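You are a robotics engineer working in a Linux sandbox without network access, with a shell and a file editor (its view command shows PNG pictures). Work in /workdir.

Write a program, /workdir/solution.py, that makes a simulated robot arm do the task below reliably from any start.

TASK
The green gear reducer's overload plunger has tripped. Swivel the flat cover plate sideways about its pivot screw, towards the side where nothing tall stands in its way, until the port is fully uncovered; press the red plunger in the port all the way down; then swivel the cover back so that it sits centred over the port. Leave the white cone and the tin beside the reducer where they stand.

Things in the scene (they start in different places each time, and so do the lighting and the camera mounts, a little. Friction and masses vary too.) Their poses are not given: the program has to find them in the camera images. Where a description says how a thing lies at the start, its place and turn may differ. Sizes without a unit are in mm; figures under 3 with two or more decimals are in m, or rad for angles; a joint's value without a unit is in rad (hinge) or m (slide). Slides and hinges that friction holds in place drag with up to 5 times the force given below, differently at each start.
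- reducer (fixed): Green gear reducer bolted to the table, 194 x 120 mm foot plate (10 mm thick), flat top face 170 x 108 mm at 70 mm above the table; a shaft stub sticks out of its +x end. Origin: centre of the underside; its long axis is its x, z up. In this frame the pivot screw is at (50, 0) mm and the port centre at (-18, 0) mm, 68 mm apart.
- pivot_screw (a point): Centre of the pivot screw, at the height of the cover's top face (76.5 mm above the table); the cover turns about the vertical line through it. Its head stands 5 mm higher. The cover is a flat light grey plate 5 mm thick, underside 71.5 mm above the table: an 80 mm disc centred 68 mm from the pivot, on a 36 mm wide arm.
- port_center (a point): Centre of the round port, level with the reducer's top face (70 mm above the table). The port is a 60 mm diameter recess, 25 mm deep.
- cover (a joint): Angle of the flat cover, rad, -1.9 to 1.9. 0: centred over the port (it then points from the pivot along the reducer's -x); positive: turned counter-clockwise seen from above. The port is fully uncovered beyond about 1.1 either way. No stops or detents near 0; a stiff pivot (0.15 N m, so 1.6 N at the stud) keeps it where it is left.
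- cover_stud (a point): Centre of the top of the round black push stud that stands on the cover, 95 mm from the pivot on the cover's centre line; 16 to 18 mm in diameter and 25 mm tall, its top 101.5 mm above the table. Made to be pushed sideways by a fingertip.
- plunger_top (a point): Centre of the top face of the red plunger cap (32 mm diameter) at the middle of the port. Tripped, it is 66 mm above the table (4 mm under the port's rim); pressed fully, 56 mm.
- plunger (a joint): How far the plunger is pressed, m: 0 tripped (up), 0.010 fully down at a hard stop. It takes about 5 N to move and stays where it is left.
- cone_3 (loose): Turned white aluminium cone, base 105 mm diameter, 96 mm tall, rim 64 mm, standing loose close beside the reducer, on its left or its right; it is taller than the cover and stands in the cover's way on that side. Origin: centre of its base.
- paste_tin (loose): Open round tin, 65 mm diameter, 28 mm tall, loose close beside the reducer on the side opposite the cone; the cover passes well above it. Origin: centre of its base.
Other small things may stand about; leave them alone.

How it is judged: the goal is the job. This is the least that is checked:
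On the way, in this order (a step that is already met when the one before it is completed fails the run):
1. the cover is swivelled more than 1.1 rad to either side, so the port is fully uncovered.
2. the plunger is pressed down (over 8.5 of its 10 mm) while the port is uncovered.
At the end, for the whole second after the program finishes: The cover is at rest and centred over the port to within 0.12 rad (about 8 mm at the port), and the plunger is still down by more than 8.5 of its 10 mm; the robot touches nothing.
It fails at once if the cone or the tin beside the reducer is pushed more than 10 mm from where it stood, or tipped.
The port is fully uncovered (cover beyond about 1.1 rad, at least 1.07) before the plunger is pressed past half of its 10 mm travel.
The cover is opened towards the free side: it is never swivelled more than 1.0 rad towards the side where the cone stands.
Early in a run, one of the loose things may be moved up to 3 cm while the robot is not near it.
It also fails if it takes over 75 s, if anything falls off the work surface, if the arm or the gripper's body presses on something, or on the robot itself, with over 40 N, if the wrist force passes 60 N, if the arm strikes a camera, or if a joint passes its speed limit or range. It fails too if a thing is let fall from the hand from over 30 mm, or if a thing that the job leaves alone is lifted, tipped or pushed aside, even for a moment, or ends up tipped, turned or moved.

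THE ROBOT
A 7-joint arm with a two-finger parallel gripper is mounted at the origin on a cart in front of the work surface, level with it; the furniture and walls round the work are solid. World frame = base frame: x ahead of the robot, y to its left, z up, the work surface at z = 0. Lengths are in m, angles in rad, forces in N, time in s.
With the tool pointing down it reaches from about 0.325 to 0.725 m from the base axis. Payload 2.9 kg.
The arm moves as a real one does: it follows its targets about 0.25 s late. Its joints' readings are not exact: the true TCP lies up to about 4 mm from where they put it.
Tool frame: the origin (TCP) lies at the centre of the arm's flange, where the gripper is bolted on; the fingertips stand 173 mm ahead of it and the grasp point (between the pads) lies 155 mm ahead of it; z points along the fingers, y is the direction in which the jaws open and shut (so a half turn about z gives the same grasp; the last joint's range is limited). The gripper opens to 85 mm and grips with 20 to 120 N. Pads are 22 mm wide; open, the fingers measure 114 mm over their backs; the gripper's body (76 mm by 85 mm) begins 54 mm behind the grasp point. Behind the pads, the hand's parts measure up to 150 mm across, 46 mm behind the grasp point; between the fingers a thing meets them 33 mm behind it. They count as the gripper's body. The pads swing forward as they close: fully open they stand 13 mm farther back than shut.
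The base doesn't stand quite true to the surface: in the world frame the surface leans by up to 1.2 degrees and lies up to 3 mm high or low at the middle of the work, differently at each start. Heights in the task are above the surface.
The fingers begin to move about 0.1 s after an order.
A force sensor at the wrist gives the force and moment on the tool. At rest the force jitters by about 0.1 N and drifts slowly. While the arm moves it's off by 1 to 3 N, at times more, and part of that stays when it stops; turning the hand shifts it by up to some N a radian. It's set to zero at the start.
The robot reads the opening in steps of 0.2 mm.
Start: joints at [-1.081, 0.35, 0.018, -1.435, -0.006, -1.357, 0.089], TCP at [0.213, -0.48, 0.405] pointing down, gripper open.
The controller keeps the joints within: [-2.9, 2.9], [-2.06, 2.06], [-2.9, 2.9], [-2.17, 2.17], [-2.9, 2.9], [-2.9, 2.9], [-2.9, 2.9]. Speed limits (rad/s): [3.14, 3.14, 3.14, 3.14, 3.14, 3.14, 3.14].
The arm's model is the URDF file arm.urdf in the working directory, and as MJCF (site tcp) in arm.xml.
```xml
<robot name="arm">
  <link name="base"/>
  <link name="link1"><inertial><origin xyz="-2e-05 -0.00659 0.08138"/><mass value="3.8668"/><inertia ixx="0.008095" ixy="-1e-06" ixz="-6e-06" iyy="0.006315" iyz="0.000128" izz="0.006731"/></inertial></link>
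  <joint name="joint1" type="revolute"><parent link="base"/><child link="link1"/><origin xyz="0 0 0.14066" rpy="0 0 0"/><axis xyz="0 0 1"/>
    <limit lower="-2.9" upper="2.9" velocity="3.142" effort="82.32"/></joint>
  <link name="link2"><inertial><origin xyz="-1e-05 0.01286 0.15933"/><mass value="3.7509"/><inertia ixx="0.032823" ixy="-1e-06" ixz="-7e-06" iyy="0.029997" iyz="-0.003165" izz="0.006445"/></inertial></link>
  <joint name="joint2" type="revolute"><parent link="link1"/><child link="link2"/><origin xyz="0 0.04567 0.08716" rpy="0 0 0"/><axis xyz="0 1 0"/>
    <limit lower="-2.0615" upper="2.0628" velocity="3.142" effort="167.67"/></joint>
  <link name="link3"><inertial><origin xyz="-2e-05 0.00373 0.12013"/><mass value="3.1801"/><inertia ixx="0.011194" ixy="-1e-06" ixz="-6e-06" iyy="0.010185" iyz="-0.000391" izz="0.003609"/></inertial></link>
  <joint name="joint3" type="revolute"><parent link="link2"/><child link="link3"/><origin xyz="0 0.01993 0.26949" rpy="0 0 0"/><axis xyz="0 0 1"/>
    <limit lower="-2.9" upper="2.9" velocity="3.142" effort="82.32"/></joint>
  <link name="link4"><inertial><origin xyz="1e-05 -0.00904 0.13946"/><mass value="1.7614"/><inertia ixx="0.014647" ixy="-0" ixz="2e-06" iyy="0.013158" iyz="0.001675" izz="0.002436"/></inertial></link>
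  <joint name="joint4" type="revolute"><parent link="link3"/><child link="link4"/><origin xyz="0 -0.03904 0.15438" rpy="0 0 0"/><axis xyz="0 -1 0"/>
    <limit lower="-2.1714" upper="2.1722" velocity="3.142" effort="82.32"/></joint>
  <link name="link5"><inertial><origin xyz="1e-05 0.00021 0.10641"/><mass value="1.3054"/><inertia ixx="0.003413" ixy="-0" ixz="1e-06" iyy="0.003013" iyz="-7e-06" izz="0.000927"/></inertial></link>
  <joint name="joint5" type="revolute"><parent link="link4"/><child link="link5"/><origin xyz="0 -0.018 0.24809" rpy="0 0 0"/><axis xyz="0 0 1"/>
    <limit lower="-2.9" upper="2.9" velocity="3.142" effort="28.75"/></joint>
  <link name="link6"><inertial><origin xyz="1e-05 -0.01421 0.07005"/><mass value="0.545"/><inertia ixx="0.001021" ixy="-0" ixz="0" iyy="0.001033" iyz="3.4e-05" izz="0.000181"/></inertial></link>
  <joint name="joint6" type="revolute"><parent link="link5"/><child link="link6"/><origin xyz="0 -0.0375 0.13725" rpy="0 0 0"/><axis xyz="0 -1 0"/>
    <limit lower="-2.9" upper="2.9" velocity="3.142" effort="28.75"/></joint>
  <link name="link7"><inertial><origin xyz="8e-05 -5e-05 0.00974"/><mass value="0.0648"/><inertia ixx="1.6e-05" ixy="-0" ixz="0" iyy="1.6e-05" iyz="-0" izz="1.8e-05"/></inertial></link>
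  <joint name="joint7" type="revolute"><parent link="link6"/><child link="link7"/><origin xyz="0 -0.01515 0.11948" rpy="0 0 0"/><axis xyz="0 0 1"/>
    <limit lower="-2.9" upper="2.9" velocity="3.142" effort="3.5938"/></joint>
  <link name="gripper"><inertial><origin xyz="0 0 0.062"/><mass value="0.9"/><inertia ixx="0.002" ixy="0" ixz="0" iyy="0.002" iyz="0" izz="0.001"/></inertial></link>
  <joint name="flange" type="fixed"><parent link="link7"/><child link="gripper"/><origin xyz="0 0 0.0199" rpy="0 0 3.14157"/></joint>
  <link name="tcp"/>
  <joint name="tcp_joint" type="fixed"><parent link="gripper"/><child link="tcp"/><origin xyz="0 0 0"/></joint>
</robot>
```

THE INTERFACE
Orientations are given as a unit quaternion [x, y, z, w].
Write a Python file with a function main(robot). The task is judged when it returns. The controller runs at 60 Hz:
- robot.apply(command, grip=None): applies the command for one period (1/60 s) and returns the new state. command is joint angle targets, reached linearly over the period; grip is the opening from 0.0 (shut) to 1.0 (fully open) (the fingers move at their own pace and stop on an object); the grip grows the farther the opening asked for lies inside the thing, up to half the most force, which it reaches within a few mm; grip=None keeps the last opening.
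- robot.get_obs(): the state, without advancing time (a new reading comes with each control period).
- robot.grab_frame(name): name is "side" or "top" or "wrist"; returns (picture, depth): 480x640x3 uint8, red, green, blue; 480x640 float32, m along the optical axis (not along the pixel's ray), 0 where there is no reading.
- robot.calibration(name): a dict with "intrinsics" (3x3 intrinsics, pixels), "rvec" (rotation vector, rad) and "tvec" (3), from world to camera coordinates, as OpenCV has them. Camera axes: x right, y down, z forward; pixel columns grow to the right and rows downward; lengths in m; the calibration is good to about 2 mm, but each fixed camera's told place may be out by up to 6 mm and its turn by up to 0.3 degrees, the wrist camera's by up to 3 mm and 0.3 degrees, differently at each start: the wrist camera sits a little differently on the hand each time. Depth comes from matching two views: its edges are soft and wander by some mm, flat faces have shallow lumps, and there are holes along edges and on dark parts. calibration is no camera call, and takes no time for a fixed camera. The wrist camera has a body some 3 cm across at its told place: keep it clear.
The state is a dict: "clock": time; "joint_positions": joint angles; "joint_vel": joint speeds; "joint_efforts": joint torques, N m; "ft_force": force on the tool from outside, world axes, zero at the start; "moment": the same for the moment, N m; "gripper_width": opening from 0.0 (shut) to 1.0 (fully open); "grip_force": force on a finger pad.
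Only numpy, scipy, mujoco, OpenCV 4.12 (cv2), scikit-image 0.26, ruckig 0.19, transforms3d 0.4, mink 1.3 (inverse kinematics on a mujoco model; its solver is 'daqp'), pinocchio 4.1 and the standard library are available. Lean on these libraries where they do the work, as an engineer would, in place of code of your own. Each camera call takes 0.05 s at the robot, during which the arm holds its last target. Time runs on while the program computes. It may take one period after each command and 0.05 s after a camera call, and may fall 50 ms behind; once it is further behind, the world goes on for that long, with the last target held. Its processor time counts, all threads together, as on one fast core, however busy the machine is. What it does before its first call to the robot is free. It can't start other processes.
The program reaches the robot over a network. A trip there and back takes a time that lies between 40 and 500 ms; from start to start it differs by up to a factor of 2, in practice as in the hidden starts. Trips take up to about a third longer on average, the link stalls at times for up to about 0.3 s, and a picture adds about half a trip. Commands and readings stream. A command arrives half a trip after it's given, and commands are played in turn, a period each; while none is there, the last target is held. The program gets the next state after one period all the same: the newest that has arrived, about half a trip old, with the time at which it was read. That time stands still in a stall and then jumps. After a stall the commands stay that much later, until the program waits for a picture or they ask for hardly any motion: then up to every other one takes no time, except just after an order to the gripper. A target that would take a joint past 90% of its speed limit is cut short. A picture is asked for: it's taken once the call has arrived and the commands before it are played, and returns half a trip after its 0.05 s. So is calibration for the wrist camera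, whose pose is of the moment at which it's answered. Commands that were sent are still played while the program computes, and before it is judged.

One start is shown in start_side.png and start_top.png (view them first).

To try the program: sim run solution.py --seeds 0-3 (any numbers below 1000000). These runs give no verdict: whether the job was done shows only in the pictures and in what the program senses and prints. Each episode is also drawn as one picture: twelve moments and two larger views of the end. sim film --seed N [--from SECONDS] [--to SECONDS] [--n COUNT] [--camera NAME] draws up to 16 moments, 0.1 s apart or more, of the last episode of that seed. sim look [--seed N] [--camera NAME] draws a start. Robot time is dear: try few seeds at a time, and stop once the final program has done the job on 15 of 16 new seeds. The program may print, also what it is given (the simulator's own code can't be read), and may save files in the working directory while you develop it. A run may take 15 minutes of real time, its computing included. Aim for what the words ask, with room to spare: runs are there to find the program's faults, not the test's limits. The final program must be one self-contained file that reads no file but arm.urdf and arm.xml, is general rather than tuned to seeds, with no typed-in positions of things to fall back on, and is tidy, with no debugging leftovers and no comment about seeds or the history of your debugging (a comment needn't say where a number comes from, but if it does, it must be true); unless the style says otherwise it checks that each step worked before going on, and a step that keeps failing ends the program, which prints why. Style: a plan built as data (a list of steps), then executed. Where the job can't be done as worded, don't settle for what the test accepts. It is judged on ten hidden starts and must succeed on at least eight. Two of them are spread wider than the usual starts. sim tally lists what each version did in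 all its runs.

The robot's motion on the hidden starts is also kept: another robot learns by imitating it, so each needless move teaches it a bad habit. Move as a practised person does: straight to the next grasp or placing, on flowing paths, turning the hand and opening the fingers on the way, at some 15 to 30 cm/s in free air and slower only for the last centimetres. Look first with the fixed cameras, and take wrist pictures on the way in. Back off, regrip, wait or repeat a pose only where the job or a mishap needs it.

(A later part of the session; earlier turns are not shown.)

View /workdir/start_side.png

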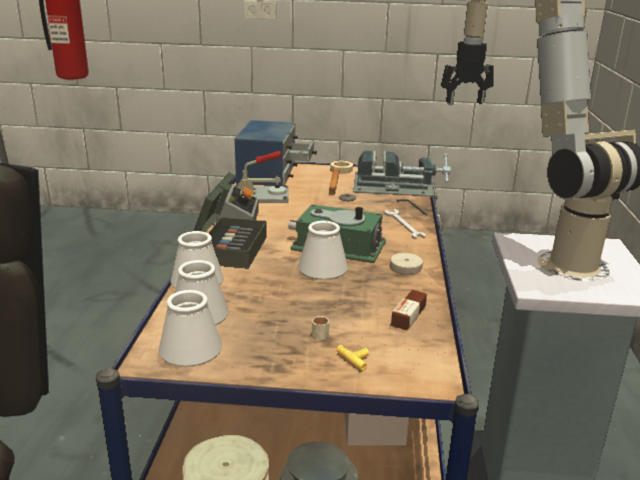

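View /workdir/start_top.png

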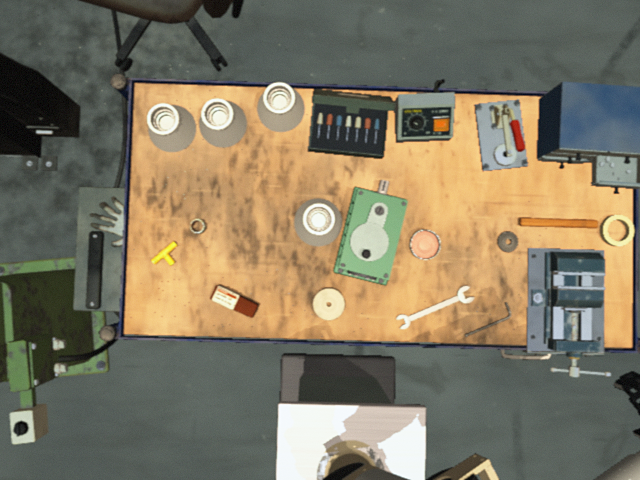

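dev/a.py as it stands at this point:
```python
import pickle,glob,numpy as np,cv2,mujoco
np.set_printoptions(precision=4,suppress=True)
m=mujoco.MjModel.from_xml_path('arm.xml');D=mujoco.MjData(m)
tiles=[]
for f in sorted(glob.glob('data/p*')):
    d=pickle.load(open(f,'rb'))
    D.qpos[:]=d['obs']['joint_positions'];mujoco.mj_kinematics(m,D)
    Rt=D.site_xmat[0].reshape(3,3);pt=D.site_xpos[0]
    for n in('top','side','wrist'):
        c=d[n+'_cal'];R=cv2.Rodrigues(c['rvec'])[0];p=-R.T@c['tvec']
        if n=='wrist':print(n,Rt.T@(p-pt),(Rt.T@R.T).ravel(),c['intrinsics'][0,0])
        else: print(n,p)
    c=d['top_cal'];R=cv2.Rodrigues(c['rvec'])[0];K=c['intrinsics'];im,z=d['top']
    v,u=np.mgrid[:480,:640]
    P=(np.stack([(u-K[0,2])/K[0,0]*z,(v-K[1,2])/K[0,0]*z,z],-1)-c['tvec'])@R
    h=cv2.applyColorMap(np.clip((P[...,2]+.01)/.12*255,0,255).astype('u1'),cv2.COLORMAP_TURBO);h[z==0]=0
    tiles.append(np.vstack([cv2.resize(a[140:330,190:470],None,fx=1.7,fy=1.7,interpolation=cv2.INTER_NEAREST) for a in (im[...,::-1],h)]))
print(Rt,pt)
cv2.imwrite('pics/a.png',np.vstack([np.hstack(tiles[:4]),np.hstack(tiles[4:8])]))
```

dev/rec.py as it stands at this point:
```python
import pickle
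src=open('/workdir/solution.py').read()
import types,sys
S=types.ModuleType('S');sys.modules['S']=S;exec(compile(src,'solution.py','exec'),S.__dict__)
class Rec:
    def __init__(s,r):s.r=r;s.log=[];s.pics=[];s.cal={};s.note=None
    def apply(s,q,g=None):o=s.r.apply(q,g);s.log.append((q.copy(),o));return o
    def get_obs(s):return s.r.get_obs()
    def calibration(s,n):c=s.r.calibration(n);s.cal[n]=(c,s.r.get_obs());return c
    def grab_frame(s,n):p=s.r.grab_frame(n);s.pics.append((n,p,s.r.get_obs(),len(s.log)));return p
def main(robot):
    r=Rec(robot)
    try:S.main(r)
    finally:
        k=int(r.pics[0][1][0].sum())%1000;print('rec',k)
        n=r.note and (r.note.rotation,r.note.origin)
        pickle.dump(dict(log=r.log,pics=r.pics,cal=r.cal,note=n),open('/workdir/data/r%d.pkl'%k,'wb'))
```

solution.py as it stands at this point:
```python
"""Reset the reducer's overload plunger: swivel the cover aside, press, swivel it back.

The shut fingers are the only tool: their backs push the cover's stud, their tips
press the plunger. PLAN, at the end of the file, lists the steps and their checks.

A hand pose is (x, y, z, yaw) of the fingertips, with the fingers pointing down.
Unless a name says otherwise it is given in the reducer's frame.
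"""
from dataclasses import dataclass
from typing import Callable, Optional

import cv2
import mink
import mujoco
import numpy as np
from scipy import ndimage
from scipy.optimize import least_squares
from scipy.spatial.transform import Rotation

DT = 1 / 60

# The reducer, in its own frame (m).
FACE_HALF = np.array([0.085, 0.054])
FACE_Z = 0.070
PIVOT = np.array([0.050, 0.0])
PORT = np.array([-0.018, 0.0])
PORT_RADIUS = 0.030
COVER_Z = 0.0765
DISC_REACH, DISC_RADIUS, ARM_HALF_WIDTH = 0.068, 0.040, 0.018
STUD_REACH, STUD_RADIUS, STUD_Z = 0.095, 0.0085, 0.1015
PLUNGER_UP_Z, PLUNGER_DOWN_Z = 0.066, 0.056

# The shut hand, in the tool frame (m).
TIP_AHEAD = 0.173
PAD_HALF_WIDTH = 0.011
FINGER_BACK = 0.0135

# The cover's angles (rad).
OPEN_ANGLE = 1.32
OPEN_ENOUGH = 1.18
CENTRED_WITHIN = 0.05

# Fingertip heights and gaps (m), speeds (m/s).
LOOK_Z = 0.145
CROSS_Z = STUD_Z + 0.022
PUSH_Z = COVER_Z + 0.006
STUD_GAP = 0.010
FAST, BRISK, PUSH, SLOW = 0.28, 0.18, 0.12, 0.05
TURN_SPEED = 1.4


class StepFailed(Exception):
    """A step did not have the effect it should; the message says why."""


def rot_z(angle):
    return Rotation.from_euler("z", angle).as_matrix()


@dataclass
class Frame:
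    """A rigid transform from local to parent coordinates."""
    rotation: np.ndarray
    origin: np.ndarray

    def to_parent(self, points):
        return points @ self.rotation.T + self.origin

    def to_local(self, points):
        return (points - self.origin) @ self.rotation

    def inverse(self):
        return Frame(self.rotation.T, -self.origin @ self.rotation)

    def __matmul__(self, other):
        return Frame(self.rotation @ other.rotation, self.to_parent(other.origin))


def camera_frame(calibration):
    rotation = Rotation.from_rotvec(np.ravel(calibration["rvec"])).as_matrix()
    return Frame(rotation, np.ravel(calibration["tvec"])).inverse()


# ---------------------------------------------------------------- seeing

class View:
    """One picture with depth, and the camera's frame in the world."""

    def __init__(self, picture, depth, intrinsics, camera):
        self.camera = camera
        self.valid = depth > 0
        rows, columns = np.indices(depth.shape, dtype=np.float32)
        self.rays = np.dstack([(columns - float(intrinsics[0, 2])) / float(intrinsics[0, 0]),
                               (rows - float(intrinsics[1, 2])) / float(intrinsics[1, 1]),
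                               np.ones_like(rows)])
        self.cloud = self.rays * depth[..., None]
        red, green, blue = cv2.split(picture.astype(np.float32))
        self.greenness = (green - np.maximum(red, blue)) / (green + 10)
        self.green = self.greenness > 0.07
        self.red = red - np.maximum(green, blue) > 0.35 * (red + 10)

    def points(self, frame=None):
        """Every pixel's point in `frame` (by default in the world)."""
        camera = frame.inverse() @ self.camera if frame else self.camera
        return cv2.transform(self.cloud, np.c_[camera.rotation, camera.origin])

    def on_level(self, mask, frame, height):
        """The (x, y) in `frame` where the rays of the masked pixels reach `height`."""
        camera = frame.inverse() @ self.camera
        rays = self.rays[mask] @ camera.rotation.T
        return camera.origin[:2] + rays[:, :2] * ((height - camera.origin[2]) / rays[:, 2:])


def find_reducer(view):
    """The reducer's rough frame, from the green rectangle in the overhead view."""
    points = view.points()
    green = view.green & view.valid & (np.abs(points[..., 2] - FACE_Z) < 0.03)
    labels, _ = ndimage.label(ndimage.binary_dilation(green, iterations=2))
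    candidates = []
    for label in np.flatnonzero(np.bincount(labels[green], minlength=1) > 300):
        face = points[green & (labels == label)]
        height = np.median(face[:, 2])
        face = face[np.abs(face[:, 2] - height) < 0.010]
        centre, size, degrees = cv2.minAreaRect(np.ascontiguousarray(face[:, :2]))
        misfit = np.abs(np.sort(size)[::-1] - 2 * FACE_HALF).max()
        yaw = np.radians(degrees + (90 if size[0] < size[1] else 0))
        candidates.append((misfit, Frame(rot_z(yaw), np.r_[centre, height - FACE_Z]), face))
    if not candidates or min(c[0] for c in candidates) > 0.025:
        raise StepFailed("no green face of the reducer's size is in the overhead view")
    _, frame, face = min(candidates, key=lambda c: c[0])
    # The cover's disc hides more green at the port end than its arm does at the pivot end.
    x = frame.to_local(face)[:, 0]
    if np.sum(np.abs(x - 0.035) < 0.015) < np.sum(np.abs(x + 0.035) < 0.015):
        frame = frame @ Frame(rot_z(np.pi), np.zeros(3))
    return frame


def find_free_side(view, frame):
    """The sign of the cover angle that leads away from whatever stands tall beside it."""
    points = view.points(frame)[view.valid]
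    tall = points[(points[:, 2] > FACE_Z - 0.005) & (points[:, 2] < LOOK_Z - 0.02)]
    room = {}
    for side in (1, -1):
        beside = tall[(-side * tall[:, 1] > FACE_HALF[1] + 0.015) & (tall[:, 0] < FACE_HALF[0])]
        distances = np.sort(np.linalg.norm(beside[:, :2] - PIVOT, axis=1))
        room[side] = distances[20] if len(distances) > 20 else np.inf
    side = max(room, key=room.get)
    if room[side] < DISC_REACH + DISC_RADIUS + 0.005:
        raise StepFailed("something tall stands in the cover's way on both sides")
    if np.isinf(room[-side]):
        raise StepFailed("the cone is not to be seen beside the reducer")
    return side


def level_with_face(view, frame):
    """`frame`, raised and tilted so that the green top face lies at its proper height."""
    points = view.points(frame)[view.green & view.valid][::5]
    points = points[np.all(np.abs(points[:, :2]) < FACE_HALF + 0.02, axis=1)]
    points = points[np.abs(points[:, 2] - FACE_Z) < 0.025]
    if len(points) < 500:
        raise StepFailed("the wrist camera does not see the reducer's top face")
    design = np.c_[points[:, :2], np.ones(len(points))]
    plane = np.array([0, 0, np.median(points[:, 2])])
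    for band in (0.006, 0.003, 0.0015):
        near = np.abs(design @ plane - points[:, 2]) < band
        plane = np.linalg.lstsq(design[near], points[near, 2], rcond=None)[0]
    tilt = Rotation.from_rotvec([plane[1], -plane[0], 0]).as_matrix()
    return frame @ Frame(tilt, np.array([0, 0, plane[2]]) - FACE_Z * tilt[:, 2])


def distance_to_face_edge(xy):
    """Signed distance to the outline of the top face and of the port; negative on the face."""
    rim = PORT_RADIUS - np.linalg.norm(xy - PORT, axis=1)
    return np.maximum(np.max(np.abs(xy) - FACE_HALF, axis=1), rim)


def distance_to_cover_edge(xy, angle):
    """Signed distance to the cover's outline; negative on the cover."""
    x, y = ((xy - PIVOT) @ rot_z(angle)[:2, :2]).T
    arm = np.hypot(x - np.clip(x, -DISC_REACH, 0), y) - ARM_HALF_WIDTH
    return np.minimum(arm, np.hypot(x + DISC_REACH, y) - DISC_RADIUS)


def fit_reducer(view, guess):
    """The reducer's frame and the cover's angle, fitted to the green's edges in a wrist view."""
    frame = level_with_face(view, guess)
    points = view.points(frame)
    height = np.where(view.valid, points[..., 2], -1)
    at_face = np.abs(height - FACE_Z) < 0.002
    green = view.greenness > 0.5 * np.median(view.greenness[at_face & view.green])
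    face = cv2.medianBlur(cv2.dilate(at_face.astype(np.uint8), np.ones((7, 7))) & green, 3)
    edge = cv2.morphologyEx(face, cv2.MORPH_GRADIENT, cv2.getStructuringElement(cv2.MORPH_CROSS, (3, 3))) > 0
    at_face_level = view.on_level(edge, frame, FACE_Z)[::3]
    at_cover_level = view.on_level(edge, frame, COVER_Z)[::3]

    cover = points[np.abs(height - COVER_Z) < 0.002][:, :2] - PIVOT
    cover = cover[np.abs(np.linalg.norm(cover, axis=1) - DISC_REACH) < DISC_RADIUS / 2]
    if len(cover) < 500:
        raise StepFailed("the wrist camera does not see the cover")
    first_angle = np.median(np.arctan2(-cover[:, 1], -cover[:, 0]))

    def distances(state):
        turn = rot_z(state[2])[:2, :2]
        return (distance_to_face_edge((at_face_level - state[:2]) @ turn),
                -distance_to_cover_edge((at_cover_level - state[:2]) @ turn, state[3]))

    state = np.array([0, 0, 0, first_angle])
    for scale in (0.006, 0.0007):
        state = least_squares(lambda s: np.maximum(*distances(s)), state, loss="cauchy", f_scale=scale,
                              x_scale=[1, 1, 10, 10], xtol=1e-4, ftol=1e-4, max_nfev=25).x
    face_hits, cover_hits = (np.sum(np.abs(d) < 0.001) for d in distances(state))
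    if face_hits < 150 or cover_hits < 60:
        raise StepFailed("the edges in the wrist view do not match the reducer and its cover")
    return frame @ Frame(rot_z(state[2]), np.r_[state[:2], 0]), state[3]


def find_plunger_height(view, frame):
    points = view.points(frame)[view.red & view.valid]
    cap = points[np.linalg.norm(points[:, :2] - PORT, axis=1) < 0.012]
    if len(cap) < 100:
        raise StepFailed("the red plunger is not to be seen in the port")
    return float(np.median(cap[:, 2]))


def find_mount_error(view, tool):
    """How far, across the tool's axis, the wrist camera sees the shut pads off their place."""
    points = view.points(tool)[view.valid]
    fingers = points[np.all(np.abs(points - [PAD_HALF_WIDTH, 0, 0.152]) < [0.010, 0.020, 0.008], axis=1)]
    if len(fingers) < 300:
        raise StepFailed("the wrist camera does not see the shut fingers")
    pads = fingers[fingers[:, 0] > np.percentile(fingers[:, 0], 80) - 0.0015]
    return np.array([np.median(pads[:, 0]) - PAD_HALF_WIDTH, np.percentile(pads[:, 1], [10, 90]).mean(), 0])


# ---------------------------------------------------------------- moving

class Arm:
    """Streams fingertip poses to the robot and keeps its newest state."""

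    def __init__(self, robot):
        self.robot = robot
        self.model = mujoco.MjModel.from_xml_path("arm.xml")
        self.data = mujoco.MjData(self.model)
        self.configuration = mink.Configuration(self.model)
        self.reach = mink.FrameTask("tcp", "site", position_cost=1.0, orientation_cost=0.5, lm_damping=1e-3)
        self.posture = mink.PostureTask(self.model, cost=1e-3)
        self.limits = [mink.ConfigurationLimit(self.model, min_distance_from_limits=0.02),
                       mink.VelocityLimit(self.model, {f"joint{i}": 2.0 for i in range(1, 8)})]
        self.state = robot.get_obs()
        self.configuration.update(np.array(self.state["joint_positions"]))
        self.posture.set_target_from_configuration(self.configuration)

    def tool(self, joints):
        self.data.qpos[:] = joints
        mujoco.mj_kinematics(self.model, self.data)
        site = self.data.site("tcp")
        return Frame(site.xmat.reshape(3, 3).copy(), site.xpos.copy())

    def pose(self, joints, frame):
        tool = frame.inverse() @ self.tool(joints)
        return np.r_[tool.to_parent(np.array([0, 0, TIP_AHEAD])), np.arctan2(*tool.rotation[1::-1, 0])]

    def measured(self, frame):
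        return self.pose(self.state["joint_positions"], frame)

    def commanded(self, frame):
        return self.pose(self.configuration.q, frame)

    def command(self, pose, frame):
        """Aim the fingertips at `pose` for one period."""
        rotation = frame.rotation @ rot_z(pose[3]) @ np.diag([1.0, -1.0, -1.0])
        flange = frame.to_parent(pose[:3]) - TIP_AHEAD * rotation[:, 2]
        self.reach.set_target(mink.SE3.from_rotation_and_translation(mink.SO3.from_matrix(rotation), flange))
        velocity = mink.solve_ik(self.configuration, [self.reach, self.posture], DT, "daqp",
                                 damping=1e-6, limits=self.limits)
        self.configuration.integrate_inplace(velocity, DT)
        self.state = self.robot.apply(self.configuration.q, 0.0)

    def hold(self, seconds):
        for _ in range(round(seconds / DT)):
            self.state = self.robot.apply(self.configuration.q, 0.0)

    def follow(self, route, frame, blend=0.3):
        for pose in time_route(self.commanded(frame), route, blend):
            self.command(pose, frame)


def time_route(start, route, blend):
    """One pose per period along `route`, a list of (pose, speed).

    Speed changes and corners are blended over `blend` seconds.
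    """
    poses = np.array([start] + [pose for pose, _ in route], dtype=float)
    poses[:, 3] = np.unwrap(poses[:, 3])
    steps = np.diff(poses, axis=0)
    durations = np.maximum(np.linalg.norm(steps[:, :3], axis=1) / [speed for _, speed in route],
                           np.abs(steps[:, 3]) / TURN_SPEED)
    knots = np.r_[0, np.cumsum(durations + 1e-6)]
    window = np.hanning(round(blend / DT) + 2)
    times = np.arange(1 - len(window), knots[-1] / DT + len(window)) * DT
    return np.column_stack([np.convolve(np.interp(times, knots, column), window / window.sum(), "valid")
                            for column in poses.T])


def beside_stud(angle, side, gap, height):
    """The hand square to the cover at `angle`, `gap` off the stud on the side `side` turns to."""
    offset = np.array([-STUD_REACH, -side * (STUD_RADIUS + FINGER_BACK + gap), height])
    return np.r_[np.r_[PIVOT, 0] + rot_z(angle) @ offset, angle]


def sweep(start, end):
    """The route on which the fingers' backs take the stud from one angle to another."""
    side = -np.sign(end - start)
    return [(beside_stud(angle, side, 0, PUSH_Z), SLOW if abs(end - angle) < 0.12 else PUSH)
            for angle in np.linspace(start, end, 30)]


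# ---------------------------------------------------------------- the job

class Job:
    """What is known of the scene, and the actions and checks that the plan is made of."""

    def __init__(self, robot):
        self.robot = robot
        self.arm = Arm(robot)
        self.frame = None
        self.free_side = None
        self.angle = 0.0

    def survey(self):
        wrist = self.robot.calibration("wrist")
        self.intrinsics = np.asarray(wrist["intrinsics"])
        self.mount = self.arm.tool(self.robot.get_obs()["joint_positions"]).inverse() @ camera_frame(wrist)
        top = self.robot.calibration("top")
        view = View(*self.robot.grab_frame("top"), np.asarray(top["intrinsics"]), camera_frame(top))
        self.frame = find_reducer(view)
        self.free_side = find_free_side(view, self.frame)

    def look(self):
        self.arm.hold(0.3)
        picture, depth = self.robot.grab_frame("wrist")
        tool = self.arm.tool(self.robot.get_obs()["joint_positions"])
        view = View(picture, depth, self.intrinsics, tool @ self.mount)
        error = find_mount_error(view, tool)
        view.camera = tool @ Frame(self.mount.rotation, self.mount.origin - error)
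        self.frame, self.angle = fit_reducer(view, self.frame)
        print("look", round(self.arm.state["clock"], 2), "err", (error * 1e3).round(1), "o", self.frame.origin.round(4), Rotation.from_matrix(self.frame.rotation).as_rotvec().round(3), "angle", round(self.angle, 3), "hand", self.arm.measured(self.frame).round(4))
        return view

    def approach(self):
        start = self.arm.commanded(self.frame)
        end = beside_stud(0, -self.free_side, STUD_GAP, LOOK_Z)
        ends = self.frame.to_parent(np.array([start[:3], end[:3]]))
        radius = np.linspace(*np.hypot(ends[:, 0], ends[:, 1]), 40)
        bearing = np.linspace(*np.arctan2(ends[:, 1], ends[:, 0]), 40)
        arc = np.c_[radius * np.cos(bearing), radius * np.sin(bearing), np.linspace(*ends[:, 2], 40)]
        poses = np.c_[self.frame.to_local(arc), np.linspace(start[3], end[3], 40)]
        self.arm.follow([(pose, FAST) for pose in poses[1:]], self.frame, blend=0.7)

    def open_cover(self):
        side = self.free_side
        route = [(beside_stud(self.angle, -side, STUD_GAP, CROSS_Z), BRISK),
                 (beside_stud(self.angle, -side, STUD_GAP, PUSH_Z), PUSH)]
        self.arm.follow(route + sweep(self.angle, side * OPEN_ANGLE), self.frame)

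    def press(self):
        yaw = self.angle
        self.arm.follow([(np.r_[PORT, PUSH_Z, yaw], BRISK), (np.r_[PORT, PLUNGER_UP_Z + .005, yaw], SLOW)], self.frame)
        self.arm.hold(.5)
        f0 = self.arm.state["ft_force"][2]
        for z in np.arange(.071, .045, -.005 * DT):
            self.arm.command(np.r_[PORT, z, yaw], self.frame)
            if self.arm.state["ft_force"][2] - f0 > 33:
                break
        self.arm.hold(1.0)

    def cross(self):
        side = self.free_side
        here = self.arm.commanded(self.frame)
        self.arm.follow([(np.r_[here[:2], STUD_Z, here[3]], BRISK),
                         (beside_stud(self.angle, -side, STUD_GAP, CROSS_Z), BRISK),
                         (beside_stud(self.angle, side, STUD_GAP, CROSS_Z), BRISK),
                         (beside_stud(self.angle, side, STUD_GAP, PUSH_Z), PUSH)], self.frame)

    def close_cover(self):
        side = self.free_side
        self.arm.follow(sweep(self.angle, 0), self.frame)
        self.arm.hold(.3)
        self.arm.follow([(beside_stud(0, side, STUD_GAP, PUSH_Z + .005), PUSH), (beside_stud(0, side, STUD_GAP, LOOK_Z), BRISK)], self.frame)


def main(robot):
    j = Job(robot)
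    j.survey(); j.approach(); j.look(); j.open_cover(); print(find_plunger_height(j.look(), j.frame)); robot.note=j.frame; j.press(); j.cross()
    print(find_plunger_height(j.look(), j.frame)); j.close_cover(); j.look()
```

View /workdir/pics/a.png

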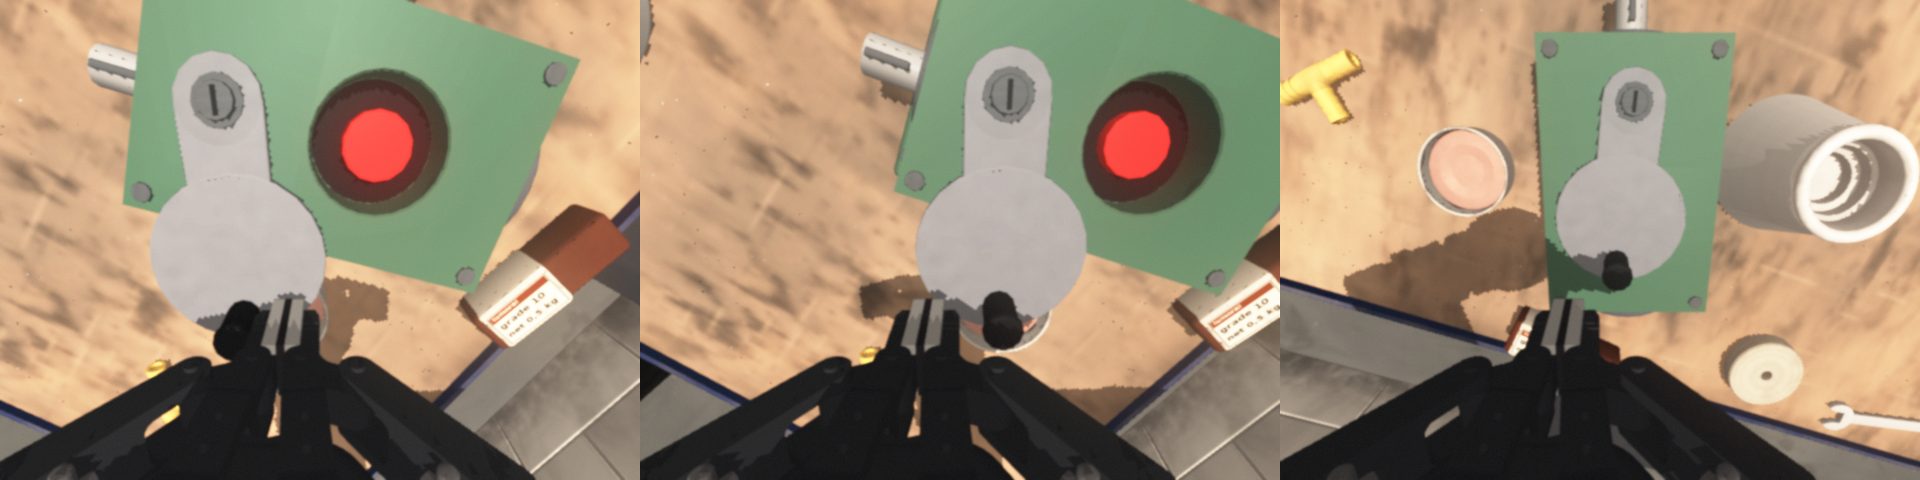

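```bash
cd /workdir; cat > dev/g.py <<'E'
import sys;sys.path.insert(0,'.')
import pickle,glob
from solution import *
np.set_printoptions(precision=2,suppress=True,linewidth=220)
class R:
    def get_obs(s):return {'joint_positions':np.zeros(7)}
A=Arm(R());m,D=A.model,A.data
def parts(q,o):
    D.qpos[:]=o['joint_positions'];mujoco.mj_forward(m,D);J=np.zeros((3,7));t=A.tool(o['joint_positions']);mujoco.mj_jac(m,D,J,None,t.to_parent(np.array([0,0,.165])),m.body('gripper').id)
    return (q-o['joint_positions'])*1e3,o['joint_efforts']-D.qfrc_bias,-J.T@o['ft_force'],J
for f in sorted(glob.glob('data/r*')):
    d=pickle.load(open(f,'rb'));L=d['log'];pi=[p[3] for p in d['pics']];print(f,pi)
    fz=np.array([o['ft_force'][2] for q,o in L]);k=np.argmax(fz)
    for n,i in (('open',pi[2]),('free',pi[2]+110),('press',k-3),('close',pi[4]-58)):
        dq,e,jf,J=parts(*L[i]);print(n,'dq',dq,'\n    eff',e,'\n    JF ',jf,'\n    K',e/dq*1e3)
    if f.endswith('973.pkl'):
      for i in range(pi[3],pi[4],6):
        dq,e,jf,J=parts(*L[i]);print(i,dq[0].round(1),e,jf[0].round(2),L[i][1]['joint_vel'][0].round(3))
E
python dev/g.py
```

```text
data/r170.pkl [0, 219, 366, 907, 1083]
open dq [ 1.45 -0.74 -0.43  6.4   8.28  6.56  8.35] 
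    eff [ 2.31 12.5  -2.01  6.04  1.2   0.58  0.12] 
    JF  [ 0.38  2.19  0.72  1.16 -0.08  1.85 -0.  ] 
    K [  1594.93 -16963.42   4733.55    943.03    145.39     88.83     14.39]
free dq [ 1.22  4.41 -2.6  -0.97  0.48  3.25 -0.1 ] 
    eff [-2.33  8.43 -2.55 -4.53  1.54  0.97 -0.06] 
    JF  [-0.07  0.09 -0.07 -0.06 -0.03 -0.01 -0.  ] 
    K [-1912.31  1909.66   979.72  4655.32  3222.64   298.87   593.8 ]
press dq [-42.52 -36.61  49.27  14.72   0.51 -55.81   1.35] 
    eff [ 0.45 23.93 -2.37 -7.96  1.55  5.02 -0.11] 
    JF  [-0.97 20.27 -0.24 -7.33  0.35  3.59 -0.  ] 
    K [ -10.65 -653.7   -48.08 -541.04 3058.8   -90.    -82.12]
close dq [ -9.8   -6.22  -3.68  -2.29 -10.24  -2.49 -10.4 ] 
    eff [-5.51 -9.48 -0.09 -5.19 -2.61  0.11 -0.06] 
    JF  [-3.18 -0.35 -3.24 -1.2  -1.35 -1.24 -0.  ] 
    K [ 562.46 1524.72   25.28 2259.65  255.32  -42.99    5.36]
data/r501.pkl [0, 202, 353, 888, 1064]
open dq [-0.75  1.88 -4.08 14.5  10.75  2.44 -2.61] 
    eff [ 2.31 11.88 -1.61  7.41  1.28  0.88  0.12] 
    JF  [ 0.76  0.67  1.25  2.7   0.05  2.34 -0.  ] 
    K [-3092.35  6307.5    394.01   511.25   119.42   360.64   -45.98]
free dq [-0.64  2.47 -2.58 -0.69  1.9   2.73 -0.87] 
    eff [-2.55 -7.53 -2.81 -4.75  1.28  0.89 -0.08] 
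    JF  [ 0.31 -0.24  0.32  0.28  0.11  0.1  -0.  ] 
    K [ 3984.03 -3046.72  1088.83  6879.79   672.57   325.52    88.56]
press dq [-1.07  9.7   0.8  -4.47  1.46 12.92 -1.19] 
    eff [ 0.81 28.65 -1.63 -8.49  1.72  5.06 -0.09] 
    JF  [-1.07 22.37  1.33 -8.19  0.65  3.42  0.  ] 
    K [ -762.21  2954.63 -2036.24  1898.09  1178.24   391.95    75.04]
close dq [-12.29  -8.14   6.81  -7.42  -8.87  -5.11  -5.91] 
    eff [ -4.98 -11.42   0.05  -6.83  -1.83  -1.07  -0.08] 
    JF  [-2.25 -0.95 -2.62 -2.41 -0.56 -2.3  -0.  ] 
    K [ 405.17 1402.65    7.29  921.24  206.67  209.82   13.24]
data/r973.pkl [0, 186, 330, 874, 1052]
open dq [ -0.72   3.27   2.43  11.62 -12.11  -3.34  11.41] 
    eff [-4.32 11.37  1.04  5.64 -2.46  0.09 -0.08] 
    JF  [-0.48  1.61 -0.24  1.61 -0.71  1.81 -0.  ] 
    K [6035.52 3477.62  427.02  485.08  203.12  -26.72   -6.69]
free dq [ 0.38  2.63  0.08 -1.56 -2.18  2.87  1.63] 
    eff [ 1.95  9.67  2.59 -4.65 -1.3   0.93  0.1 ] 
    JF  [ 0.78 -0.09  0.85  0.6   0.25  0.44 -0.  ] 
    K [ 5061.63  3671.1  33180.44  2986.56   595.81   323.36    61.55]
press dq [-0.44  7.96 -3.6  -5.88 -0.19 15.35 -0.13] 
    eff [  1.55  24.59   0.4  -10.34  -1.37   5.58   0.06] 
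    JF  [ 0.29 18.34 -0.97 -6.17  0.3   4.19  0.  ] 
    K [-3493.05  3090.93  -112.32  1757.86  7373.29   363.81  -419.93]
close dq [17.65 -5.74 -2.27 -0.33 17.58  0.69 10.08] 
    eff [ 5.16 -9.32 -0.37 -4.72  2.8   1.    0.1 ] 
    JF  [ 3.   -0.49  3.03  0.66  1.46  0.39  0.  ] 
    K [  292.25  1624.35   163.19 14220.43   159.05  1444.47    10.08]
874 -6.3 [ 0.02 10.79  0.94 -4.4  -1.43  0.87  0.1 ] 0.64 -0.004
880 -4.7 [-2.55 10.42  1.7  -4.57 -1.27  1.05  0.09] 1.21 0.004
886 -3.0 [-3.38 10.6   1.41 -4.64 -1.34  0.97  0.09] 0.77 -0.0
892 8.4 [-2.17  8.39  1.28 -4.93 -1.15  0.94  0.12] 1.13 -0.016
898 27.5 [-2.04 -7.72  0.15 -5.27 -0.15  0.89  0.12] 0.93 -0.003
904 49.4 [  2.24 -13.23  -3.05  -4.81   1.31   0.84   0.1 ] 1.04 0.024
910 69.9 [  2.39 -12.63  -3.32  -7.54   1.97  -1.     0.05] 1.08 0.087
916 84.9 [  2.4  -11.77  -3.02  -6.71   1.88  -0.69   0.09] 1.42 0.137
922 100.1 [  2.38 -11.66  -2.93  -6.6    1.87  -0.74   0.05] 1.6 0.185
928 113.4 [  2.38 -11.1   -2.79  -6.7    1.95  -0.71   0.07] 1.94 0.211
934 123.8 [  3.76 -10.09  -2.16  -7.42   2.29  -0.7    0.05] 1.65 0.26
940 128.1 [ 3.13 -9.96 -2.07 -6.34  2.31 -0.4   0.08] 2.23 0.225
946 134.3 [  4.11 -10.4   -1.59  -6.46   2.51  -0.39   0.08] 1.76 0.244
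952 122.9 [  4.7  -10.1   -1.06  -6.     2.7   -0.03   0.08] 2.41 0.285
958 106.8 [ 4.95 -9.5  -0.73 -5.38  2.8   0.41  0.08] 3.07 0.298
964 90.8 [ 4.82 -9.17 -0.61 -4.99  2.82  0.68  0.1 ] 3.29 0.276
970 60.5 [ 4.91 -9.01 -0.48 -4.7   2.77  0.96  0.09] 2.83 0.215
976 41.7 [ 4.81 -9.06 -0.52 -4.64  2.79  0.97  0.08] 3.18 0.162
982 28.9 [ 4.78 -9.12 -0.51 -4.67  2.73  0.98  0.08] 3.0 0.095
988 22.6 [ 4.91 -9.22 -0.46 -4.67  2.76  1.01  0.1 ] 3.1 0.055
994 17.7 [ 5.16 -9.32 -0.37 -4.72  2.8   1.    0.1 ] 3.0 0.025
1000 8.7 [ 5.2  -9.31 -0.34 -4.79  2.76  0.9   0.1 ] 2.98 0.012
1006 -7.3 [ 5.13 -9.54 -0.42 -4.71  2.78  0.86  0.08] 3.01 0.001
1012 -21.0 [ -0.21 -11.13  -0.31  -3.59   2.73   0.16  -0.11] 3.09 -0.003
1018 -30.3 [ -1.67 -11.85   0.67   2.67   1.76  -1.25  -0.14] 0.9 -0.049
1024 -32.9 [ -1.99 -11.89   2.89   5.91   1.21  -0.88  -0.12] -0.02 -0.07
1030 -27.3 [-2.34 -9.23  2.54  4.58  1.33 -1.02 -0.1 ] 0.06 -0.082
1036 -20.2 [-2.32 -8.1   2.52  4.28  1.31 -0.93 -0.09] 0.89 -0.057
1042 -16.5 [-2.52 -7.59  2.46  4.17  1.32 -0.9  -0.12] 0.08 -0.036
1048 -12.8 [-3.17 -7.62  1.83  4.05  1.29 -1.01 -0.06] -0.22 -0.059
```

```bash
cd /workdir; cat > dev/h.py <<'E'
import sys;sys.path.insert(0,'.')
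import pickle,glob
from solution import *
np.set_printoptions(precision=1,suppress=True,linewidth=220)
class R:
    def get_obs(s):return {'joint_positions':np.zeros(7)}
A=Arm(R())
for f in sorted(glob.glob('data/r*')):
    d=pickle.load(open(f,'rb'));L=d['log'];pi=[p[3] for p in d['pics']];F=Frame(*d['note'])
    b=L[pi[1]][1]['ft_force'];out=[]
    for q,o in L[pi[1]:pi[2]]:
        p=A.pose(o['joint_positions'],F)
        if abs(p[3])>.15:out.append((p[3]*10,((o['ft_force']-b)@F.rotation@rot_z(p[3]))[1]))
    print(f,np.array(out)[::5].T)
    for i in range(pi[4]-80,pi[4]-40,8):
        q,o=L[i];print((A.pose(q,F)-A.pose(o['joint_positions'],F))*1e3,(o['ft_force']-b)@F.rotation)
E
python dev/h.py
```

```text
data/r170.pkl [[ -1.7  -2.5  -3.5  -4.5  -5.5  -6.5  -7.3  -8.3  -9.5 -10.4 -11.2 -11.7 -12.2 -12.6 -12.8]
 [ -8.   -6.6  -7.7  -5.3  -7.4  -6.9  -8.8  -8.1  -7.4  -6.1  -7.5  -6.2  -7.   -7.1  -7.3]]
[ -3.8 -20.4   2.1 124.4] [ 3.1  5.5 -1. ]
[ -1.1 -14.2   2.1  55. ] [ 1.1  6.2 -0.9]
[  0.1 -10.7   2.1  17. ] [ 1.2  6.2 -0.7]
[ 0.6 -8.5  2.6  0.6] [ 1.3  5.9 -0.6]
[ 0.7 -1.4 10.  -5.8] [ 1.2  5.8 -0.7]
data/r501.pkl [[ -1.5  -2.5  -3.3  -4.4  -5.3  -6.4  -7.3  -8.4  -9.2 -10.3 -11.  -11.6 -12.2 -12.6]
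 [ -8.6  -8.4 -10.   -9.1  -8.5  -7.9  -8.8  -9.1  -9.1  -8.2  -8.   -7.2  -7.6  -7.2]]
[ -5.6 -20.4   2.5 165.5] [ 5.2  5.7 -5.9]
[ -2.3 -12.8   2.4  77.3] [ 4.7  5.7 -3.5]
[-0.8 -8.7  2.3 30.2] [ 4.   5.9 -5.3]
[ 0.1 -5.6  2.6  2.1] [ 4.3  6.3 -3.9]
[ 0.3  1.7 10.  -7.2] [ 4.4  6.3 -3.5]
data/r973.pkl [[ 1.5  2.5  3.4  4.4  5.3  6.4  7.4  8.4  9.4 10.3 11.  11.7 12.3 12.7 13. ]
 [ 5.5  6.3  7.   6.2  6.9  4.6  5.4  6.6  7.1  5.2  6.2  4.8  4.9  4.9  4.9]]
[  -6.7   23.1    1.4 -141.4] [ 1.6 -6.   1.4]
[ -3.4  15.5   1.4 -56. ] [ 1.6 -6.2 -0.1]
[ -2.3  12.5   1.4 -21.4] [ 1.7 -6.4 -0.3]
[-1.7 10.1  1.9 -2.3] [ 1.9 -6.3 -0.8]
[-1.6  3.   9.3  3.6] [ 1.7 -6.4 -0.6]
```

```bash
cd /workdir; python - <<'E'
s=open('solution.py').read()
s=s[:s.index("    def hold(self, seconds):")]
a=s.index("FINGER_BACK =");b=s.index("class StepFailed")
s=s[:a]+'''FINGER_BACK = 0.014

# The cover's angles (rad).
OPEN_ANGLE = 1.38
OPEN_ENOUGH = 1.18
CENTRED_WITHIN = 0.06

# Fingertip heights and gaps (m).
LOOK_Z = 0.145
CROSS_Z = STUD_Z + 0.022
PUSH_Z = COVER_Z + 0.010
STUD_GAP = 0.012
HEIGHT_DOUBT = 0.003

# Fingertip speeds (m/s) and the hand's turning speed (rad/s).
FAST, BRISK, PUSH, SLOW, PRESS, CREEP = 0.28, 0.18, 0.12, 0.05, 0.025, 0.002
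TURN_SPEED = 1.4

# How far the arm gives way under load (m/N), and forces (N).
SIDEWAYS_GIVE, UPWARD_GIVE = 0.0010, 0.00012
MOST_COVER_DRAG = 8.0
LEAST_PLUNGER_DRAG = 5.0
STOP_FORCE_RISE = 6.0
MOST_PRESS_FORCE = 38.0


'''+s[b:]
s=s.replace("def measured(self, frame):\n        return self.pose(self.state[\"joint_positions\"], frame)","def measured(self, frame):\n        return self.pose(self.state[\"joint_positions\"], frame)")
s+='''    def follow(self, route, frame, blend=0.3):
        """Run through `route`; returns the states read on the way."""
        states = []
        for pose in time_route(self.commanded(frame), route, blend):
            self.command(pose, frame)
            states.append(self.state)
        return states

    def hold(self, seconds):
        for _ in range(round(seconds / DT)):
            self.state = self.robot.apply(self.configuration.q, 0.0)

    def settle(self):
        """Hold the last target until the arm, which lags it, has come to rest."""
        self.hold(0.45)
        for _ in range(round(1.0 / DT)):
            joints = np.asarray(self.state["joint_positions"])
            step = self.tool(joints + np.asarray(self.state["joint_vel"]) * DT).inverse() @ self.tool(joints)
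            tip = np.array([0, 0, TIP_AHEAD])
            if np.linalg.norm(step.to_parent(tip) - tip) < 0.008 * DT:
                return
            self.hold(DT)


def time_route(start, route, blend):
    """One pose per period along `route`, a list of (pose, speed).

    Speed changes and corners are blended over `blend` seconds.
    """
    poses = np.array([start] + [pose for pose, _ in route], dtype=float)
    poses[:, 3] = np.unwrap(poses[:, 3])
    steps = np.diff(poses, axis=0)
    durations = np.maximum(np.linalg.norm(steps[:, :3], axis=1) / [speed for _, speed in route],
                           np.abs(steps[:, 3]) / TURN_SPEED)
    knots = np.r_[0, np.cumsum(durations + 1e-6)]
    window = np.hanning(round(blend / DT) + 2)
    times = np.arange(1 - len(window), knots[-1] / DT + len(window)) * DT
    return np.column_stack([np.convolve(np.interp(times, knots, column), window / window.sum(), "valid")
                            for column in poses.T])


def beside_stud(angle, side, gap, height=PUSH_Z):
    """The hand square to the cover at `angle`, `gap` off the stud.

    `side` is +1 for the side of the stud that faces greater angles, -1 for the other.
    """
    offset = np.array([-STUD_REACH, -side * (STUD_RADIUS + FINGER_BACK + gap), height])
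    return np.r_[np.r_[PIVOT, 0] + rot_z(angle) @ offset, angle]


def from_stud(pose, angle):
    """The fingertips' offset from the stud: towards the pivot, and towards greater angles."""
    x, y = (pose[:2] - PIVOT) @ rot_z(angle)[:2, :2]
    return x + STUD_REACH, -y


def sweep(start, end, lead=0.0):
    """The route that pushes the stud from one angle to another, aimed `lead` (m) beyond it."""
    side = -np.sign(end - start)
    return [(beside_stud(angle, side, -lead), SLOW if abs(end - angle) < 0.12 else PUSH)
            for angle in np.linspace(start, end, 30)]


def hop(here, target, angle):
    """The route to `target` that passes over the stud of a cover at `angle`."""
    way = target - here
    distance = np.linalg.norm(way[:2])
    route = []
    if here[2] < CROSS_Z:
        slant = np.clip(np.hypot(*from_stud(here, angle)) - 0.04, 0, 0.035)
        crest = here + way * min(1.0, slant / max(distance, 1e-6))
        route = [(np.r_[here[:2], max(here[2], CROSS_Z - slant), here[3]], BRISK),
                 (np.r_[crest[:2], CROSS_Z, crest[3]], BRISK)]
    return route + [(np.r_[target[:2], CROSS_Z, target[3]], BRISK), (target, PUSH)]


# ---------------------------------------------------------------- the job

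class Job:
    """What is known of the scene, and the actions and checks that the plan is made of."""

    def __init__(self, robot):
        self.robot = robot
        self.arm = Arm(robot)
        wrist = robot.calibration("wrist")
        self.intrinsics = np.asarray(wrist["intrinsics"])
        self.mount = self.arm.tool(robot.get_obs()["joint_positions"]).inverse() @ camera_frame(wrist)
        self.frame = None
        self.free_side = None
        self.angle = 0.0
        self.cover_drag = 0.0
        self.plunger_height = PLUNGER_UP_Z

    def look(self, relocate):
        """Measure the cover's angle in a wrist picture; returns the view and the reducer's frame in it.

        A picture from a nearly resting arm may also `relocate` the reducer. One from a moving
        arm serves only for measures relative to the reducer.
        """
        self.arm.hold(0.3 if relocate else 0.15)
        for tries_left in (2, 1, 0):
            picture, depth = self.robot.grab_frame("wrist")
            tool = self.arm.tool(self.robot.get_obs()["joint_positions"])
            view = View(picture, depth, self.intrinsics, tool @ self.mount)
            try:
                view.camera = tool @ Frame(self.mount.rotation, self.mount.origin - find_mount_error(view, tool))
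                frame, self.angle = fit_reducer(view, self.frame)
            except StepFailed:
                if not tries_left:
                    raise
                self.arm.hold(0.2)
                continue
            if relocate:
                self.frame = frame
            return view, frame

    def route_to_stud(self, side):
        """The route to the given side of the stud; empty if the fingers are there already."""
        here = self.arm.commanded(self.frame)
        along, across = from_stud(self.arm.measured(self.frame), self.angle)
        if here[2] < STUD_Z and abs(along) < 0.008 and 0 < side * across < 0.05:
            return []
        return hop(here, beside_stud(self.angle, side, STUD_GAP), self.angle)

    def find(self):
        top = self.robot.calibration("top")
        view = View(*self.robot.grab_frame("top"), np.asarray(top["intrinsics"]), camera_frame(top))
        self.frame = find_reducer(view)
        self.free_side = find_free_side(view, self.frame)

    def approach(self):
        """Swing round the base to just above the stud, shutting the fingers on the way."""
        start = self.arm.commanded(self.frame)
        end = beside_stud(0, -self.free_side, STUD_GAP, LOOK_Z)
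        x, y, z = self.frame.to_parent(np.array([start[:3], end[:3]])).T
        ends = np.c_[np.hypot(x, y), np.arctan2(y, x), z, np.unwrap([start[3], end[3]])]
        radius, bearing, height, yaw = np.linspace(*ends, 40)[1:].T
        arc = self.frame.to_local(np.c_[radius * np.cos(bearing), radius * np.sin(bearing), height])
        self.arm.follow([(pose, FAST) for pose in np.c_[arc, yaw]], self.frame, blend=0.7)

    def check_approach(self):
        self.free_side = find_free_side(*self.look(relocate=True))

    def open_cover(self):
        """Push the stud towards the free side, noting how hard the cover drags."""
        side, start = self.free_side, self.angle
        unloaded = np.asarray(self.arm.state["ft_force"])
        states = self.arm.follow(self.route_to_stud(-side) + sweep(start, side * OPEN_ANGLE), self.frame)
        yaws = [self.arm.pose(state["joint_positions"], self.frame)[3] for state in states]
        drags = [side * ((state["ft_force"] - unloaded) @ self.frame.rotation @ rot_z(yaw))[1]
                 for state, yaw in zip(states, yaws) if 0.2 < side * (yaw - start) < 0.8]
        if drags:
            self.cover_drag = np.clip(np.median(drags), 0, MOST_COVER_DRAG)

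    def check_open(self):
        view, frame = self.look(relocate=True)
        if self.free_side * self.angle < OPEN_ENOUGH:
            raise StepFailed(f"the cover stands at {self.angle:.2f} rad and the port is not clear")
        self.plunger_height = find_plunger_height(view, frame)

    def press_plunger(self):
        """Press the plunger home, then go round to the stud's far side, where the port is in view."""
        here = self.arm.commanded(self.frame)
        over_port = np.r_[PORT, PUSH_Z, here[3]]
        if self.free_side * from_stud(here, self.angle)[1] < 0:
            route = [(over_port, BRISK)]
        else:
            route = hop(here, over_port, self.angle)
        ready = np.r_[PORT, PLUNGER_UP_Z + 0.008, here[3]]
        self.arm.follow(route + [(ready, SLOW)], self.frame)
        self.press_to_stop(ready)
        self.arm.follow(self.route_to_stud(self.free_side), self.frame)

    def press_to_stop(self, pose):
        """Lower the fingertips from `pose` until the force rises at the plunger's hard stop.

        The readings come too late to stop a quick press, so the hand moves briskly only to the
        highest level at which the stop can be, and creeps from there. That level is known better
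        once the plunger's drag and the height of the first touch have been felt.
        """
        top = self.plunger_height
        heights, forces = [], []
        while pose[2] > PLUNGER_DOWN_Z - HEIGHT_DOUBT - 1.5 * UPWARD_GIVE * MOST_PRESS_FORCE:
            heights.append(self.arm.measured(self.frame)[2])
            forces.append(self.arm.state["ft_force"] @ self.frame.rotation[:, 2])
            z, force = np.array(heights), np.array(forces)
            free = force[z > top + HEIGHT_DOUBT]
            force -= np.median(free) if len(free) else force[0]

            drag, stop = LEAST_PLUNGER_DRAG, PLUNGER_DOWN_Z + HEIGHT_DOUBT
            sliding = (z < top - HEIGHT_DOUBT) & (z > PLUNGER_DOWN_Z + HEIGHT_DOUBT)
            if sliding.any():
                drag = max(drag, np.median(force[sliding]))
                touching = (force > drag / 2) & (z < top + HEIGHT_DOUBT)
                if touching.any():
                    stop = PLUNGER_DOWN_Z + max(z[touching].max() - top, -HEIGHT_DOUBT)
            load = np.median(force[-3:])
            if load > MOST_PRESS_FORCE or (z[-1] < stop + 0.002 and load > drag + STOP_FORCE_RISE):
                return
            brisk_to = stop - UPWARD_GIVE * (drag + STOP_FORCE_RISE / 2)
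            pose[2] -= DT * np.clip((pose[2] - brisk_to) / 0.1, CREEP, PRESS)
            self.arm.command(pose, self.frame)

    def check_pressed(self):
        self.plunger_height = find_plunger_height(*self.look(relocate=False))
        if self.plunger_height > PLUNGER_DOWN_Z + 0.001:
            raise StepFailed(f"the plunger is {1000 * (self.plunger_height - PLUNGER_DOWN_Z):.1f} mm short of its stop")

    def close_cover(self):
        """Push the stud back to the middle, allowing for the arm's give, and lift away."""
        side = np.sign(self.angle)
        lead = SIDEWAYS_GIVE * self.cover_drag
        self.arm.follow(self.route_to_stud(side) + sweep(self.angle, 0, lead), self.frame)
        for _ in range(3):
            self.arm.settle()
            short = side * from_stud(self.arm.measured(self.frame), 0)[1] - STUD_RADIUS - FINGER_BACK
            if short < 0.002:
                break
            lead += min(short, 0.006)
            self.arm.follow([(beside_stud(0, side, -lead), SLOW)], self.frame, blend=0.15)
        self.arm.follow([(beside_stud(0, side, STUD_GAP, PUSH_Z + 0.005), PUSH),
                         (beside_stud(0, side, STUD_GAP, LOOK_Z), BRISK)], self.frame)

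    def check_closed(self):
        self.look(relocate=False)
        if abs(self.angle) > CENTRED_WITHIN:
            raise StepFailed(f"the cover stands {self.angle:.2f} rad off centre")

    def withdraw(self):
        """Lift the hand clear of the reducer."""
        if self.frame is not None:
            here = self.arm.commanded(self.frame)
            self.arm.follow([(np.r_[here[:2], max(here[2], LOOK_Z), here[3]], PUSH)], self.frame)


@dataclass(frozen=True)
class Step:
    """An action and its check; either raises StepFailed to have the step tried again."""
    name: str
    action: Callable[[Job], None]
    check: Optional[Callable[[Job], None]] = None
    tries: int = 3


PLAN = [
    Step("find the reducer and its free side", Job.find),
    Step("move above the stud", Job.approach, Job.check_approach, tries=2),
    Step("swivel the cover aside", Job.open_cover, Job.check_open),
    Step("press the plunger", Job.press_plunger, Job.check_pressed),
    Step("swivel the cover back", Job.close_cover, Job.check_closed),
]


def run_step(step, job):
    """Carry out one step, again if need be; returns whether it worked."""
    for attempt in range(1, step.tries + 1):
        try:
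            step.action(job)
            if step.check:
                step.check(job)
            return True
        except StepFailed as reason:
            print(f"{step.name}: try {attempt} of {step.tries} failed: {reason}")
    return False


def main(robot):
    job = Job(robot)
    for step in PLAN:
        if not run_step(step, job):
            print(f"Stopped: could not {step.name}.")
            job.withdraw()
            return
    travel = 1000 * (PLUNGER_UP_Z - job.plunger_height)
    print(f"Done: plunger down {travel:.1f} mm, cover {job.angle:+.3f} rad from centre.")
'''
open('solution.py','w').write(s)
r=open('dev/rec.py').read()
r=r.replace("    try:S.main(r)","""    import numpy as np
    ol=S.Job.look
    def look(j,relocate):
        v,f=ol(j,relocate);t=j.arm.tool(r.pics[-1][2]['joint_positions']);e=j.mount.origin-t.to_local(v.camera.origin)
        if relocate:r.note=f
        print('look %.2f'%j.arm.state['clock'],(e*1e3).round(1)[:2],f.origin.round(4),'yaw %.3f'%np.arctan2(f.rotation[1,0],f.rotation[0,0]),'angle %.3f'%j.angle,'stud off',(np.array(S.from_stud(j.arm.pose(r.pics[-1][2]['joint_positions'],f),j.angle))*1e3).round(1),'drag %.1f'%j.cover_drag,'pl %.4f'%j.plunger_height);return v,f
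    S.Job.look=look
    try:S.main(r)""")
open('dev/rec.py','w').write(r)
E
rm data/r*; sim run dev/rec.py --seeds 0,4,5,7
```

```text
seed 0: ran (16.84 s, 0.12 s of it while the program computed)
  peaks (forces smoothed over 0.04 s; joint_speed as a share of its limit): {'wrist_N': 22.23, 'joint_speed': 0.46}
  printed:
    look 3.38 [-2.5  1.2] [ 0.5035 -0.0357  0.004 ] yaw -0.204 angle -0.019 stud off [  2.4 -27.7] drag 0.0 pl 0.0660
    look 6.10 [-2.4  1.1] [ 0.5015 -0.0389  0.0042] yaw -0.206 angle 1.310 stud off [  1.1 -22. ] drag 6.1 pl 0.0660
    look 11.09 [-2.4  1.2] [ 0.5017 -0.0373  0.001 ] yaw -0.209 angle 1.324 stud off [ 0.5 34.5] drag 6.1 pl 0.0653
    look 15.22 [-2.5  1. ] [ 0.5028 -0.0387  0.0075] yaw -0.210 angle 0.021 stud off [-1.5 31.9] drag 6.1 pl 0.0560
    Done: plunger down 10.0 mm, cover +0.021 rad from centre.
    rec 973
seed 4: ran (17.71 s, 0.17 s of it while the program computed)
  peaks (forces smoothed over 0.04 s; joint_speed as a share of its limit): {'wrist_N': 21.17, 'joint_speed': 0.44}
  printed:
    look 3.65 [-0.2  0.1] [0.5776 0.0575 0.0026] yaw -0.324 angle -0.009 stud off [-6.5 43.6] drag 0.0 pl 0.0660
    look 6.41 [-0.2 -0.2] [0.5785 0.0555 0.0018] yaw -0.341 angle -1.291 stud off [-2.2 21.1] drag 6.3 pl 0.0660
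    look 12.60 [-0.1 -0. ] [ 0.5799  0.0528 -0.0007] yaw -0.327 angle -1.318 stud off [ -2.7 -31.3] drag 6.3 pl 0.0656
    look 15.97 [-0.2  0.1] [0.5779 0.0566 0.0046] yaw -0.329 angle -0.014 stud off [ -0.  -33.2] drag 6.3 pl 0.0560
    Done: plunger down 10.0 mm, cover -0.014 rad from centre.
    rec 671
seed 5: ran (16.94 s, 0.11 s of it while the program computed)
  peaks (forces smoothed over 0.04 s; joint_speed as a share of its limit): {'wrist_N': 22.18, 'joint_speed': 0.44}
  printed:
    look 3.92 [1.  0.8] [ 0.5001  0.0896 -0.0012] yaw 0.032 angle 0.074 stud off [ -2.8 -38.5] drag 0.0 pl 0.0660
    look 6.48 [1.  0.7] [ 0.4998  0.0884 -0.001 ] yaw 0.031 angle 1.308 stud off [  0.7 -22.5] drag 8.0 pl 0.0660
    look 11.28 [1.1 0.8] [ 0.4997  0.09   -0.0034] yaw 0.031 angle 1.312 stud off [-0.5 35.3] drag 8.0 pl 0.0658
    look 15.26 [1.  0.9] [0.5006 0.088  0.0007] yaw 0.030 angle 0.006 stud off [-1.4 33.2] drag 8.0 pl 0.0560
    Done: plunger down 10.0 mm, cover +0.006 rad from centre.
    rec 57
seed 7: ran (17.04 s, 0.1 s of it while the program computed)
  peaks (forces smoothed over 0.04 s; joint_speed as a share of its limit): {'wrist_N': 22.5, 'joint_speed': 0.44}
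  printed:
    look 3.93 [-0.9 -0.5] [0.575  0.1856 0.0059] yaw 0.285 angle 0.074 stud off [-2.4 31.4] drag 0.0 pl 0.0660
    look 6.67 [-0.9 -0.6] [0.5758 0.185  0.0056] yaw 0.278 angle -1.302 stud off [ 1.5 21.8] drag 8.0 pl 0.0660
    look 12.06 [-0.9 -0.5] [0.5767 0.1832 0.0024] yaw 0.281 angle -1.314 stud off [ -3.3 -35.4] drag 8.0 pl 0.0656
    look 15.49 [-0.8 -0.6] [0.575  0.1849 0.0084] yaw 0.282 angle 0.001 stud off [  0.5 -33.4] drag 8.0 pl 0.0560
    Done: plunger down 10.0 mm, cover +0.001 rad from centre.
    rec 640
seed 0 drawn, picture: /workdir/pics/film_19_0.png
seed 4 drawn, picture: /workdir/pics/film_19_4.png
seed 5 drawn, picture: /workdir/pics/film_19_5.png
seed 7 drawn, picture: /workdir/pics/film_19_7.png
4 run
```

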